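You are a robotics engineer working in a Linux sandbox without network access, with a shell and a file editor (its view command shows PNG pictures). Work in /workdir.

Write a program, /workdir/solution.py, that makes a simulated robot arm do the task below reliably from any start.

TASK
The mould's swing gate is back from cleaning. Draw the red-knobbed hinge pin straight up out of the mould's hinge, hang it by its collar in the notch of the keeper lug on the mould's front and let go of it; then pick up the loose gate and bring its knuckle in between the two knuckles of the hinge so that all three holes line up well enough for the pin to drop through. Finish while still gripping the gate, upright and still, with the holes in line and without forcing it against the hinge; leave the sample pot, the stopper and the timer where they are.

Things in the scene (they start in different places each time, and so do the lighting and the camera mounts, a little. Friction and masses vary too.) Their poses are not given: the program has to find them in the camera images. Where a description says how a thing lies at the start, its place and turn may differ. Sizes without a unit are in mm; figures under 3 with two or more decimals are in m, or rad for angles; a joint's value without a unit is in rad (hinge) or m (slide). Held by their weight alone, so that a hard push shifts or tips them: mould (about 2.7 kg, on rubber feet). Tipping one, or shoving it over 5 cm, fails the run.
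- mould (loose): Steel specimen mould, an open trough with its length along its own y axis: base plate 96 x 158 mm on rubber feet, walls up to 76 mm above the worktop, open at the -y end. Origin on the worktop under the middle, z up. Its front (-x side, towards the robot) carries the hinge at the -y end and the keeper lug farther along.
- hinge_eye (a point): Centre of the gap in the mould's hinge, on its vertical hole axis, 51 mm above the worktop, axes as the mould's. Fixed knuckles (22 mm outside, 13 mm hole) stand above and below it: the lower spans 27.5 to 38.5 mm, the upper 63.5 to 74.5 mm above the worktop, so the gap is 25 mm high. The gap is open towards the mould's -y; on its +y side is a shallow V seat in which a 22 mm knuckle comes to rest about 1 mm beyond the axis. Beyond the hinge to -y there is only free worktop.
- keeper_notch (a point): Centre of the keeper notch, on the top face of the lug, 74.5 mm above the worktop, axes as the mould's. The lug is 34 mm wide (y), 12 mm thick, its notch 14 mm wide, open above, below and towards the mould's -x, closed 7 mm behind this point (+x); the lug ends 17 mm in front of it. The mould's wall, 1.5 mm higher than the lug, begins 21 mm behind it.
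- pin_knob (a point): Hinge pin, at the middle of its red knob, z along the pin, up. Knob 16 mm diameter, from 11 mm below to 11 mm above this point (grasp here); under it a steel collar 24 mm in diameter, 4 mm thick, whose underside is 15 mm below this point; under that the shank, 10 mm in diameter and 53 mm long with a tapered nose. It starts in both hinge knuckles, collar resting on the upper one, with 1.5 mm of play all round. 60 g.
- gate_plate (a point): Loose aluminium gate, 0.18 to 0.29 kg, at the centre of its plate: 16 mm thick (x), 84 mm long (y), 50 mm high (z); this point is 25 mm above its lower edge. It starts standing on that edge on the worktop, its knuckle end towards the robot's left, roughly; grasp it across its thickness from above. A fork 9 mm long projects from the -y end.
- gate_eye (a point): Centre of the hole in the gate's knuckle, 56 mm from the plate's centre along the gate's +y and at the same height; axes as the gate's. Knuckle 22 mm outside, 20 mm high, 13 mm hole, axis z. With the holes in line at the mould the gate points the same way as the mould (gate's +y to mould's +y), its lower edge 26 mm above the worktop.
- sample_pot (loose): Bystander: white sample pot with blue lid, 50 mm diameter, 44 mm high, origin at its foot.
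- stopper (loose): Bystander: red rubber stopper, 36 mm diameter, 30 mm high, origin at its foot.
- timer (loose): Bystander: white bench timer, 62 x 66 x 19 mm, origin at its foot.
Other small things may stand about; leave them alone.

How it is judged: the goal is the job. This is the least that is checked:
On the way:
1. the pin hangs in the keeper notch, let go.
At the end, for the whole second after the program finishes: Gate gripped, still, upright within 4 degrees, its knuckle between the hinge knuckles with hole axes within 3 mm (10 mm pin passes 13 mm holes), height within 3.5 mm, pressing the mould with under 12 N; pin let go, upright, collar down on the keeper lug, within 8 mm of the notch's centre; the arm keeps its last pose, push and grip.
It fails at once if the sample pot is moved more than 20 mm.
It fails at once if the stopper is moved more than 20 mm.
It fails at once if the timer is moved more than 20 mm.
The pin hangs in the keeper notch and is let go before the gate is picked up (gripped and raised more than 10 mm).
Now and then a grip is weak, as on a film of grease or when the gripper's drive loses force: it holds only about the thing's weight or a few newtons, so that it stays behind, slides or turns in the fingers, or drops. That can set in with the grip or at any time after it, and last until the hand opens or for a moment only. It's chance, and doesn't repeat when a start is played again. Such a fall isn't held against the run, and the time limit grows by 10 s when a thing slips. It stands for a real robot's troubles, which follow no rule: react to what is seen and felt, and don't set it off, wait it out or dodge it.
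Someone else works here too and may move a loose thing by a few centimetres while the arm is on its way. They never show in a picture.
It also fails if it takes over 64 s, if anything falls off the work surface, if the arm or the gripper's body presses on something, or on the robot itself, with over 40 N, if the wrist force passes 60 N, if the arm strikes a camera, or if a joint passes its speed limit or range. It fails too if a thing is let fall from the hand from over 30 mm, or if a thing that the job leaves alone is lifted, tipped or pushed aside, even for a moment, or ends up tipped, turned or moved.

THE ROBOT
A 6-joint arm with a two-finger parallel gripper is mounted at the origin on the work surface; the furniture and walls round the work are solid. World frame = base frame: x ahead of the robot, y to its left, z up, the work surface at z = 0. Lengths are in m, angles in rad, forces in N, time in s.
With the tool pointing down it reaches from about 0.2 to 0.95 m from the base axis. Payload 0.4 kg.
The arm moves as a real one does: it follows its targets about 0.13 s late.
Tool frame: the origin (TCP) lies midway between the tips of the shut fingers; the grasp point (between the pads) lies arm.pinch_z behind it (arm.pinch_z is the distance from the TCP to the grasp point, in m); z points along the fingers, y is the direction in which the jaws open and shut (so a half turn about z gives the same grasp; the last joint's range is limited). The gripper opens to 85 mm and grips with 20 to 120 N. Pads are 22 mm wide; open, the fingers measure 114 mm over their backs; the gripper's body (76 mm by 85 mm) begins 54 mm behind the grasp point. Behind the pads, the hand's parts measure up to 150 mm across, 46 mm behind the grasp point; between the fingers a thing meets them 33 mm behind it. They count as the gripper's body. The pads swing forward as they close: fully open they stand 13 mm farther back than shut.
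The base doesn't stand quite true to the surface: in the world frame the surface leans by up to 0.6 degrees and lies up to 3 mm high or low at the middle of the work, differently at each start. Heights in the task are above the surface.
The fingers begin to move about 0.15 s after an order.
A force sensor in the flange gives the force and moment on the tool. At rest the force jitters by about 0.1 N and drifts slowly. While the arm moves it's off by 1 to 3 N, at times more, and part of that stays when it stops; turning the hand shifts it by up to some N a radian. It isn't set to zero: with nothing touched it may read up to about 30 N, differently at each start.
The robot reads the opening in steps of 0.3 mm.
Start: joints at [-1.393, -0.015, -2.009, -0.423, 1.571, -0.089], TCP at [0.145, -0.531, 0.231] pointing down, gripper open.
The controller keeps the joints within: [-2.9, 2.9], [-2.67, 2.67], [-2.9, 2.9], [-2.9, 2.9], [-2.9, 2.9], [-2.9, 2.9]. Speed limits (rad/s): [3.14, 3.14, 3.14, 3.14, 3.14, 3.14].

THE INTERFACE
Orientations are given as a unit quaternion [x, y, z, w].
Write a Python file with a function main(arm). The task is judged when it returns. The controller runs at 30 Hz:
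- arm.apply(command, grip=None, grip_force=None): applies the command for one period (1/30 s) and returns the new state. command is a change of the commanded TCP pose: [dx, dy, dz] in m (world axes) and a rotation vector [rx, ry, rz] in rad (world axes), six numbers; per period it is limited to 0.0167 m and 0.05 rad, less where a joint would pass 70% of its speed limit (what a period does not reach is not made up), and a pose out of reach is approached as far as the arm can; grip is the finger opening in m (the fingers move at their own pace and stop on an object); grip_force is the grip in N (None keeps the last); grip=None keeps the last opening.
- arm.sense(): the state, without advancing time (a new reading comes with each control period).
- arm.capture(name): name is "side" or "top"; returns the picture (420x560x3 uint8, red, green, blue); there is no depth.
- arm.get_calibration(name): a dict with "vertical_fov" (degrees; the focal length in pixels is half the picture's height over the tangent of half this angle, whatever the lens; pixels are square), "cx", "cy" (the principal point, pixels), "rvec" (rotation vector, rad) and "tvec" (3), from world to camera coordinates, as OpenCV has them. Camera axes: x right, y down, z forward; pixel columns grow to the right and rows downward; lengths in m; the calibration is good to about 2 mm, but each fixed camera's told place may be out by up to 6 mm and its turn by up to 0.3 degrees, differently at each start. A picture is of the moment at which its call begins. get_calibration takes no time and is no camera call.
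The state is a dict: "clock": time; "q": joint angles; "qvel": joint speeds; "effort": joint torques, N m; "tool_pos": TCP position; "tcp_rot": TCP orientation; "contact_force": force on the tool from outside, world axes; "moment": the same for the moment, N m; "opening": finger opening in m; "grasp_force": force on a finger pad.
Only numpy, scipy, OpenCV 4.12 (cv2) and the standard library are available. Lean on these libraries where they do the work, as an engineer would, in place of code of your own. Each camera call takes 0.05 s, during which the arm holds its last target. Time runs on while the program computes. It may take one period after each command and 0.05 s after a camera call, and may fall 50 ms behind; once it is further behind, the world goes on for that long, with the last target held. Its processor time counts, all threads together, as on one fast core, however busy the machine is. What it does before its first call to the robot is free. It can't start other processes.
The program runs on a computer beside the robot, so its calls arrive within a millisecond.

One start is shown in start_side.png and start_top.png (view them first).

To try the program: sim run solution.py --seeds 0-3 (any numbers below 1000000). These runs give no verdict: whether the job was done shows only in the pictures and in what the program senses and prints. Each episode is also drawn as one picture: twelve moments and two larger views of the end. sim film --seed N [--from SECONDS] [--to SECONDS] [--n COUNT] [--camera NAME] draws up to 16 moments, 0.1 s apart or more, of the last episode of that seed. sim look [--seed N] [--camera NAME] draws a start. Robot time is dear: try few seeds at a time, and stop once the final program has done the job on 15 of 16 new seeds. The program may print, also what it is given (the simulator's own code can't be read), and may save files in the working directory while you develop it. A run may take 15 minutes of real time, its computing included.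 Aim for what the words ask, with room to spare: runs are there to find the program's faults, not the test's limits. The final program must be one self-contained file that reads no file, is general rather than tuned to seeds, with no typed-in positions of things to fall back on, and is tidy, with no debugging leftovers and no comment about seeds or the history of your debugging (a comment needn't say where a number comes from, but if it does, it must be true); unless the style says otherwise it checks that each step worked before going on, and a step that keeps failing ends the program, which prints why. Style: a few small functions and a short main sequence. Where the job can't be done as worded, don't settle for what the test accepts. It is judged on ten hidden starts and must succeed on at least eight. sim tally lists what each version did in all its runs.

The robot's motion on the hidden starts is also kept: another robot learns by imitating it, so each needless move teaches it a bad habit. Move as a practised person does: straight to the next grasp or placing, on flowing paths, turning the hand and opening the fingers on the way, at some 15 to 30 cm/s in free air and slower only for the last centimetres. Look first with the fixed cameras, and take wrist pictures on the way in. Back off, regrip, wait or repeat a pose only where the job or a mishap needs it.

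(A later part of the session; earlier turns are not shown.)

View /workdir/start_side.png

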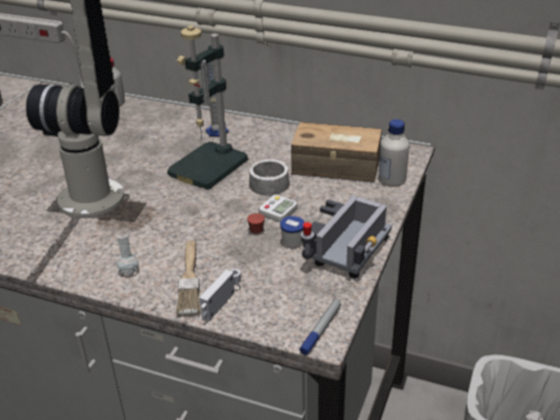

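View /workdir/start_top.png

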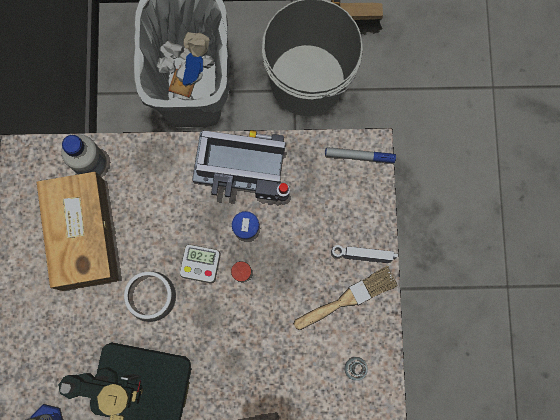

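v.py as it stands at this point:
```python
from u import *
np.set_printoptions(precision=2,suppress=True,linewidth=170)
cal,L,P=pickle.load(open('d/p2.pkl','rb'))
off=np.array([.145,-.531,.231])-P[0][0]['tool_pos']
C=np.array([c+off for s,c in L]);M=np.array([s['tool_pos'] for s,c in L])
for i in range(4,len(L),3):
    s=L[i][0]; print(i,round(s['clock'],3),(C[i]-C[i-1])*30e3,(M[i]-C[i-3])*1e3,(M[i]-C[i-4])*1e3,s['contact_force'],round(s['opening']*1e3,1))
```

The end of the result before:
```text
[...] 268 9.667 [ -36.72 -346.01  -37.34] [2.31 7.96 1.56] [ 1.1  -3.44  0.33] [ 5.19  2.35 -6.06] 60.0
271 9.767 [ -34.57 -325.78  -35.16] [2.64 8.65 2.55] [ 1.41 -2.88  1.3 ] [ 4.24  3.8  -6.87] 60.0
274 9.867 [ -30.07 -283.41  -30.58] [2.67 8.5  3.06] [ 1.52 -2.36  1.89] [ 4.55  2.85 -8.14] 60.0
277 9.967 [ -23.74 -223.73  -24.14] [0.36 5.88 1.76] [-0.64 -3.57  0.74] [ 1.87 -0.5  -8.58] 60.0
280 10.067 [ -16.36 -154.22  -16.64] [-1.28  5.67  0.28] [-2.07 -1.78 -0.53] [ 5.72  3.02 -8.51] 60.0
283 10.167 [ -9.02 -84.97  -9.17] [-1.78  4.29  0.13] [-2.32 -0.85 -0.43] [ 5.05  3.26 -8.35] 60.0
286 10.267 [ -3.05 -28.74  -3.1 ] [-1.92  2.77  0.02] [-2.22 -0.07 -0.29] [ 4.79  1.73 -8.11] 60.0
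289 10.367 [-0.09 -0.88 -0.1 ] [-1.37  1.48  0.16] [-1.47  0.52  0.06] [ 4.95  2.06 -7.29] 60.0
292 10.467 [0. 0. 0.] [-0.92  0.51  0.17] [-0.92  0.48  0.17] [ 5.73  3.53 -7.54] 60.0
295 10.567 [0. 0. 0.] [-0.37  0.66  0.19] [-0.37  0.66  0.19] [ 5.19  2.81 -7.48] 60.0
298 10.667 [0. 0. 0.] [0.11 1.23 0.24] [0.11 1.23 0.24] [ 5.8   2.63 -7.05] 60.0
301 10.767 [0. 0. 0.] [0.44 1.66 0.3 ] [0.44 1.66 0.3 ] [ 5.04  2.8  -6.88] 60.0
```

```bash
cd /workdir; cat > vis.py <<'E'
"""Hang the mould's hinge pin in its keeper, then hold the gate's knuckle in the hinge.

Lengths are in mm and angles in degrees, except where they pass to or from the robot.
Edge models of the mould, the gate and the robot's own hand are fitted to both cameras, so that
the cameras' mounting errors and the lie of the worktop are estimated along with the things.
"""
import cv2
import numpy as np
from scipy.spatial.transform import Rotation

cv2.setNumThreads(1)

# ---------------------------------------------------------------- shapes

BACKDROP, DARK, STEEL, BRIGHT, UNKNOWN = 0.5, 0.15, 0.7, 0.9, np.nan


def box(x0, x1, y0, y1):
    return np.array([[x0, y0], [x1, y0], [x1, y1], [x0, y1]], float)


def disc(radius, y=0.0, sides=12):
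    angles = np.arange(sides) * 2 * np.pi / sides
    radius /= np.cos(np.pi / sides) ** (2 / 3)
    return np.c_[radius * np.cos(angles), y + radius * np.sin(angles)]


class Shape:
    """Upright convex prisms (outline, bottom, top, shade); those of UNKNOWN shade only hide others."""

    def __init__(self, *prisms):
        self.faces, self.shades, points, tangents = [], [], [], []
        for outline, bottom, top, shade in prisms:
            ahead = np.roll(outline, -1, axis=0)
            out = (ahead - outline)[:, ::-1] * [1, -1]
            sides = np.c_[out, np.zeros(len(out)), (out * outline).sum(1)]
            self.faces.append(np.vstack([[0, 0, 1, top], [0, 0, -1, -bottom], sides]))
            self.shades.append(shade)
            if shade is UNKNOWN:
                continue
            low, high, low_ahead, high_ahead = (np.c_[o, np.full(len(o), z)]
                                                for o in (outline, ahead) for z in (bottom, top))
            for a, b in zip(np.vstack([low, high, low]), np.vstack([low_ahead, high_ahead, high])):
                count = max(1, int(np.linalg.norm(b - a) / 5))
                points.append(a + np.outer((np.arange(count) + 0.5) / count, b - a))
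                tangents.append(np.tile((b - a) / np.linalg.norm(b - a), (count, 1)))
        self.points, self.tangents = np.vstack(points), np.vstack(tangents)

    def paint(self, pose, eye, rays, depth, shade):
        """Cast rays from the eye; where this shape is nearest, overwrite depth and shade."""
        eye, rays = (eye - pose[1]) @ pose[0], (rays @ pose[0]).T.astype(np.float32)
        for faces, tone in zip(self.faces, self.shades):
            rate = faces[:, :3].astype(np.float32) @ rays + 1e-9
            reach = (faces[:, 3] - faces[:, :3] @ eye).astype(np.float32)[:, None] / rate
            enter = np.where(rate < 0, reach, 0).max(0)
            hit = (enter < np.where(rate > 0, reach, np.inf).min(0)) & (enter < depth)
            depth[hit] = enter[hit]
            shade[hit] = tone * np.where(enter[hit] == reach[0, hit], 1.0, 0.5)


# The mould's origin is on the worktop under the hinge axis, the gate's in its eye, the pin's in its knob.
MOULD = Shape((box(14, 26, 8, 158), 20, 76, STEEL), (box(76, 88, 8, 158), 20, 76, STEEL),
              (box(26, 76, 146, 158), 20, 76, STEEL), (box(3, 99, 4, 162), 8, 20, BACKDROP),
              (box(-11, 14, 11, 48), 27.5, 74.5, DARK), (box(0, 14, 101, 115), 62.5, 74.5, DARK),
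              (box(-24, 14, 91, 101), 62.5, 74.5, DARK), (box(-24, 14, 115, 125), 62.5, 74.5, DARK),
              (disc(11), 63.5, 74.5, DARK), (disc(11), 27.5, 38.5, DARK),
              (box(88, 106, 10, 76), 30, 62, UNKNOWN))
GATE = Shape((box(-8, 8, -98, -14), -25, 25, BRIGHT), (disc(11), -10, 10, BRIGHT),
             (box(-5, 5, -108, -98), -20, 20, UNKNOWN), (box(-7, 7, -14, -8), -10, 10.5, UNKNOWN))
PIN = Shape((disc(8), -11, 11, 0.3), (disc(12), -15, -11, STEEL), (disc(5), -66, -15, STEEL))
HAND = dict(cap=262, r=23.5, body=172, rb=37.5, ad=197, pad=7.5, tip=0)


def hand_shape(opening):
    """The hand and wrist about the TCP, with x along the jaws and z up the wrist."""
    H = HAND
    half = opening / 2
    tip = 56.9 - np.sqrt(57.1 ** 2 - (half - 4.9) ** 2) + H['tip']
    return Shape((box(half, half + H['pad'], -11, 11), tip, tip + 37, DARK),
                 (box(-half - H['pad'], -half, -11, 11), tip, tip + 37, DARK),
                 (box(-half - 20, half + 20, -19, 19), tip + 34, 70, UNKNOWN),
                 (box(-72, 72, -20, 20), 55, 115, UNKNOWN), (disc(40), 70, 130, UNKNOWN),
                 (disc(H['rb'], sides=20), 130, H['body'], DARK), (disc(H['r'], sides=16), H['body'], H['ad'], 0.6),
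                 (disc(H['r'], sides=16), H['ad'], H['cap'], DARK), (disc(28), H['ad'] + 12, 228, UNKNOWN))


FOREARM = Shape((box(-450, -20, -40, 40), 190, 285, UNKNOWN), (box(-450, -200, -90, 50), 190, 400, UNKNOWN), (box(-100,-99,0,1),200,201,DARK))


def turn(degrees):
    return cv2.Rodrigues(np.radians(np.array(degrees, float)))[0]


def place(pose, points):
    return points @ pose[0].T + pose[1]


# ---------------------------------------------------------------- seeing

TOOL_TO_HAND = np.array([[0, -1, 0], [-1, 0, 0], [0, 0, -1]], float)
SLOTS = {"top": slice(0, 6), "side": slice(6, 12), "worktop": slice(12, 15),
         "mould": slice(15, 18), "gate": slice(18, 21), "held": slice(21, 24)}
SPREAD = np.array([0.15] * 3 + [3.0] * 3 + [0.15] * 3 + [3.0] * 3 + [2.5, 0.3, 0.3] + [3.0, 3.0, 2.0] * 3)


def hand_pose(state):
    return Rotation.from_quat(state["tcp_rot"]).as_matrix() @ TOOL_TO_HAND, state["tool_pos"] * 1000


class View:
    """One picture, and where the hand was when it was taken."""

    def __init__(self, camera, state, picture):
        self.camera, self.hand, self.opening = camera, hand_pose(state), state["opening"] * 1000
        self.picture = picture
        grey = cv2.cvtColor(picture, cv2.COLOR_RGB2GRAY).astype(np.float32)
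        self.grey = cv2.GaussianBlur(grey / grey.mean(), (0, 0), 0.9 if camera == "top" else 0.5)
        gx, gy = (cv2.Sobel(self.grey, cv2.CV_32F, *order, scale=1 / 8) for order in ((1, 0), (0, 1)))
        norm = cv2.magnitude(gx, gy) + 0.08
        self.slope = cv2.merge([gx / norm, gy / norm])
        self.shape = hand_shape(self.opening)


class Scene:
    """Kalman estimate of both cameras' errors, the worktop's height and lean, and the things' poses."""

    def __init__(self, calibrations):
        self.cameras = calibrations
        self.x, self.cov = np.zeros(len(SPREAD)), np.diag(SPREAD ** 2)
        self.shapes = {"mould": MOULD, "gate": GATE}
        self.middle = np.zeros(3)
        self.middle = self.unproject("top", np.array([280, 210]), 0)

    def camera(self, name, x):
        told, error = self.cameras[name], x[SLOTS[name]]
        twist = turn(error[:3])
        focal = 210 / np.tan(np.radians(told["vertical_fov"] / 2))
        return (twist @ cv2.Rodrigues(np.array(told["rvec"]))[0], twist @ told["tvec"] * 1000 + error[3:],
                focal, np.array([told["cx"], told["cy"]]))

    def project(self, name, points, x=None):
        rotation, shift, focal, centre = self.camera(name, self.x if x is None else x)
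        seen = points @ rotation.T + shift
        return seen[..., :2] / seen[..., 2:] * focal + centre

    def rays(self, name, pixels):
        rotation, shift, focal, centre = self.camera(name, self.x)
        return -shift @ rotation, np.insert((pixels - centre) / focal, 2, 1, axis=-1) @ rotation

    def unproject(self, name, pixel, height):
        eye, ray = self.rays(name, pixel)
        return eye + ray * (height - eye[2]) / ray[2]

    def pose(self, thing, view=None, x=None):
        """A standing thing has (x, y, yaw); the held one has (y, z, pitch) between the pads."""
        x = self.x if x is None else x
        if thing == "hand":
            return view.hand
        a, b, angle = x[SLOTS[thing]]
        if thing == "held":
            return view.hand[0] @ turn([angle, 0, 0]), place(view.hand, np.array([0, a, b]))
        height, *lean = x[SLOTS["worktop"]]
        lean = turn([*lean, 0])
        spot = np.array([a, b, height + (25 if thing == "gate" else 0)])
        return lean @ turn([0, 0, angle]), self.middle + lean @ (spot - self.middle)

    def edges(self, thing, view, hidden_by=True):
        """The thing's clean, visible edge points, with their image normals towards the lighter side."""
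        bodies = {name: (shape, self.pose(name, view)) for name, shape in self.shapes.items()}
        bodies["hand"] = view.shape, view.hand
        bearing = np.degrees(np.arctan2(view.hand[1][1], view.hand[1][0]))
        bodies["forearm"] = FOREARM, (turn([0, 0, bearing]), view.hand[1])
        shape, pose = bodies[thing]
        pixels = self.project(view.camera, place(pose, shape.points))
        along = self.project(view.camera, place(pose, shape.points + shape.tangents)) - pixels
        length = np.linalg.norm(along, axis=1, keepdims=True)
        normals = along[:, ::-1] * [1, -1] / length
        keep = np.flatnonzero((length[:, 0] > 0.15) & (abs(pixels - [280, 210]) < [275, 205]).all(1))
        for offset, others in ((0.05, [bodies[thing]]), (1.7, bodies.values() if hidden_by else [bodies[thing]])):
            eye, rays = self.rays(view.camera, pixels[keep] + normals[keep] * [[[-offset]], [[offset]]])
            depth, shade = np.full(2 * len(keep), np.inf), np.full(2 * len(keep), BACKDROP)
            for other, other_pose in others:
                other.paint(other_pose, eye, rays.reshape(-1, 3), depth, shade)
            step = np.diff(shade.reshape(2, -1), axis=0)[0]
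            normals[keep[step < 0]] *= -1
            keep = keep[abs(step) > 0.04 if offset < 1 else step > 0.04]
        return shape.points[keep], normals[keep]

    def pixels(self, thing, view, points, x=None):
        return self.project(view.camera, place(self.pose(thing, view, x), points), x)

    def search(self, thing, views, reach, angles, hidden_by=True):
        """Try a grid of poses round the present one; returns the best and how well it shows."""
        slot, best = SLOTS[thing], (-1.0, self.x[SLOTS[thing]].copy())
        steps = np.arange(-reach, reach + 1, 1.5, dtype=np.float32)
        grid = np.stack(np.meshgrid(steps, steps), -1)
        outlines = [(view, *self.edges(thing, view, hidden_by)) for view in views]
        outlines = [o for o in outlines if len(o[1]) > 5]
        for angle in angles if outlines else []:
            x = self.x.copy()
            x[slot.start + 2] += angle
            total = 0
            for view, points, normals in outlines:
                pixels = self.pixels(thing, view, points, x)
                moves = np.eye(len(x))[slot][:2]
                rates = np.float32([(self.pixels(thing, view, points, x + m) - pixels).mean(0) for m in moves])
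                radius = int(abs(rates).sum(0).max() * reach) + 2
                scores = shift_scores(view, pixels, normals, radius)
                total = total + cv2.remap(scores, grid @ rates + radius, None, cv2.INTER_LINEAR)
            _, score, _, (column, row) = cv2.minMaxLoc(total / sum(len(o[1]) for o in outlines))
            if score > best[0]:
                best = score, x[slot] + [steps[column], steps[row], 0]
        return best

    def fit(self, things, views, radius=0):
        """Kalman update from the things' edges, first sought up to `radius` pixels from where expected."""
        groups = []
        for view in views:
            for thing in things:
                points, normals = self.edges(thing, view)
                if len(points) < 6:
                    continue
                pixels = self.pixels(thing, view, points)
                rates = np.zeros((len(points), 2, len(self.x)))
                for slot in {view.camera, "worktop", thing} & set(SLOTS):
                    for i in range(len(self.x))[SLOTS[slot]]:
                        nudged = self.x + 0.01 * (np.arange(len(self.x)) == i)
                        rates[:, :, i] = (self.pixels(thing, view, points, nudged) - pixels) / 0.01
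                start = np.zeros(2)
                if radius:
                    start = np.array(cv2.minMaxLoc(shift_scores(view, pixels, normals, radius))[3]) - radius
                groups.append((view, pixels, normals, np.einsum("ni,nij->nj", normals, rates), normals @ start, thing, points))
        if not groups:
            return
        jacobian = np.vstack([g[3] for g in groups])
        expected = np.concatenate([g[4] for g in groups])
        prior, splits = np.linalg.inv(self.cov), np.cumsum([len(g[1]) for g in groups])[:-1]
        for softness in (1.5, 0.8, 0.5, 0.4, 0.4):
            found = [edge_offsets(*g[:3], e) for g, e in zip(groups, np.split(expected, splits))]
            offsets, strength = np.hstack(found)
            weights = 2 * strength / (1 + ((offsets - expected) / softness) ** 2) ** 2
            information = prior + (jacobian.T * weights) @ jacobian
            change = np.linalg.solve(information, (jacobian.T * weights) @ offsets)
            expected = jacobian @ change
        self.x, self.cov = self.x + change, np.linalg.inv(information)
        self.dbg = list(zip(groups, np.split(offsets, splits), np.split(expected, splits), np.split(weights, splits), np.split(strength, splits)))

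    def loosen(self, thing, spread=None):
        """Forget how exactly the thing's pose was known."""
        slot = SLOTS[thing]
        self.cov[slot, slot] += np.diag(np.square(SPREAD[slot] if spread is None else spread))


def shift_scores(view, pixels, normals, radius):
    """How well edge points agree with the picture, for every whole-pixel shift up to the radius."""
    corner = np.floor(pixels.min(0))
    spots = np.rint(pixels - corner).astype(int)
    width, height = spots.max(0) + 1
    template = np.zeros((height, width, 2), np.float32)
    np.add.at(template, (spots[:, 1], spots[:, 0]), normals)
    crop = cv2.warpAffine(view.slope, np.c_[np.eye(2), radius - corner], (width + 2 * radius, height + 2 * radius),
                          flags=cv2.INTER_NEAREST)
    return cv2.matchTemplate(crop, template, cv2.TM_CCORR)


def edge_offsets(view, pixels, normals, expected):
    """Sub-pixel offset along each normal to the steepest rise near the expected one, and its strength."""
    steps = np.arange(-3, 3.1, 0.5)
    spots = pixels[:, None] + normals[:, None] * (expected[:, None] + steps)[..., None]
    profile = sum(cv2.remap(view.grey, np.float32(spots + side * normals[:, None, ::-1] * [1, -1]), None,
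                            cv2.INTER_CUBIC) for side in (-0.8, 0.8)) / 2
    rise = profile[:, 2:] - profile[:, :-2]
    peak = rise[:, 1:-1].argmax(1) + 1
    before, top, after = (rise[np.arange(len(peak)), peak + k] for k in (-1, 0, 1))
    good = (top > np.maximum(before, after)) & (top > 0)
    fine = np.where(good, (after - before) / (2 * top - before - after + 1e-9) / 4, 0)
    return expected + steps[peak + 1] + fine, good * top ** 2 / (top ** 2 + 0.08 ** 2)
E
cat > dbg.py <<'E'
from vis import *
import pickle,glob,time
np.set_printoptions(precision=2,suppress=True,linewidth=170)
def draw(sc,Z=7,size=700):
    out=[]
    for (view,pix,nor,_,_,thing,pts),off,ex,w,st in sc.dbg:
        c=(pix.max(0)+pix.min(0))/2; z=min(Z*1.5,size/(np.ptp(pix,axis=0).max()+16))
        M=np.c_[np.eye(2)*z,size/2-c*z]
        im=cv2.warpAffine(view.picture,M,(size,size),flags=cv2.INTER_CUBIC); im=(255*(im/255.)**.75).astype(np.uint8)
        for p,n,o,e,ww in zip(pix,nor,off,ex,w):
            a=(p+n*e)@M[:,:2].T+M[:,2]; b=(p+n*(e+(o-e)*3))@M[:,:2].T+M[:,2]
            col=(0,255,0) if ww>.6 else (255,255,0) if ww>.15 else (255,0,0)
            cv2.circle(im,tuple(np.rint(a).astype(int)),2,col,-1)
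            if ww>.05: cv2.line(im,tuple(np.rint(a).astype(int)),tuple(np.rint(b).astype(int)),col,1)
        cv2.putText(im,'%s n=%d w=%.2f'%(thing,len(w),w.mean()/2),(5,20),0,.7,(0,255,255),2)
        out.append(im)
    return out
def save(ims,cols=3,f='d/m.png'):
    ims=list(ims)
    while len(ims)%cols: ims.append(ims[0]*0)
    cv2.imwrite(f,np.vstack([np.hstack(ims[i:i+cols]) for i in range(0,len(ims),cols)])[...,::-1])
def first(sc,top,side,verbose=True):
    for thing,span in (('mould',35),('gate',60)):
        t=time.process_time()
        best=(-1,)
        for yaw in range(-span,span+1,20):
            pass
        sc.x[SLOTS[thing]]=[*sc.middle[:2],0]
        s,sc.x[SLOTS[thing]]=sc.search(thing,[top],300,range(-span,span+1,5),False)
        s2,sc.x[SLOTS[thing]]=sc.search(thing,[top],12,range(-6,7,2),False)
        if verbose: print(thing,round(s,2),round(s2,2),sc.x[SLOTS[thing]],round(time.process_time()-t,3))
        sc.loosen(thing,[20,20,5])
    t=time.process_time()
    sc.fit(['mould','gate'],[top]+([side] if side else []),8)
    if verbose: print(sc.x,time.process_time()-t)
E
cat > v.py <<'E'
from dbg import *
cal,L,P=pickle.load(open('d/p2.pkl','rb'))
sc=Scene(cal); s,side,top=P[0]
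t=time.process_time();V=[View('top',s,top),View('side',s,side)];print(time.process_time()-t)
first(sc,*V); ims=draw(sc)
for k in (2,3,4,6,7):
    s,side,top=P[k];V=[View('top',s,top),View('side',s,side)];t=time.process_time()
    sc.fit(['hand'],V,8);print(sc.x,time.process_time()-t)
    if k==3: ims+=draw(sc)
save(ims)
E
python3 v.py
```

View /workdir/d/m.png

```text
0.020383810000000002
mould 0.4 0.56 [425.71   3.46 -17.  ] 0.172
gate 0.59 0.7 [461.71 -88.04 -30.  ] 0.33
[  0.07   0.02   0.1    0.11  -0.69   0.5    0.12  -0.12  -0.07  -0.74  -0.91  -0.13   0.32   0.32  -0.08 424.71   4.15 -16.68 460.37 -87.21 -30.07   0.     0.     0.  ] 0.01723598000000015
[  0.14   0.02   0.11   0.07  -1.97   1.08   0.11  -0.06  -0.03   1.09  -0.03   1.44   1.25   0.39  -0.07 421.61   3.97 -16.65 457.31 -87.34 -30.05   0.     0.     0.  ] 0.008207159999999991
[  0.12   0.     0.1    0.05  -2.08   0.41   0.12  -0.07  -0.03   1.11   0.01   2.29   1.31   0.41  -0.07 421.87   3.6  -16.66 457.56 -87.67 -30.06   0.     0.     0.  ] 0.0074963099999998395
[  0.11  -0.01   0.1    0.05  -2.21   0.03   0.13  -0.08  -0.02   1.15   0.09   2.73   1.34   0.41  -0.07 422.02   3.43 -16.66 457.71 -87.81 -30.07   0.     0.     0.  ] 0.007621639999999985
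[  0.1   -0.     0.11  -0.07  -2.47  -0.2    0.12  -0.06   0.01   0.67  -0.01   3.01   1.37   0.44  -0.09 422.04   3.43 -16.63 457.76 -87.78 -30.05   0.     0.     0.  ] 0.007779759999999802
[  0.09   0.     0.12  -0.09  -2.54  -0.28   0.14  -0.05   0.03   0.5    0.44   3.04   1.38   0.44  -0.09 422.13   3.43 -16.62 457.87 -87.75 -30.04   0.     0.     0.  ] 0.009366989999999964
```

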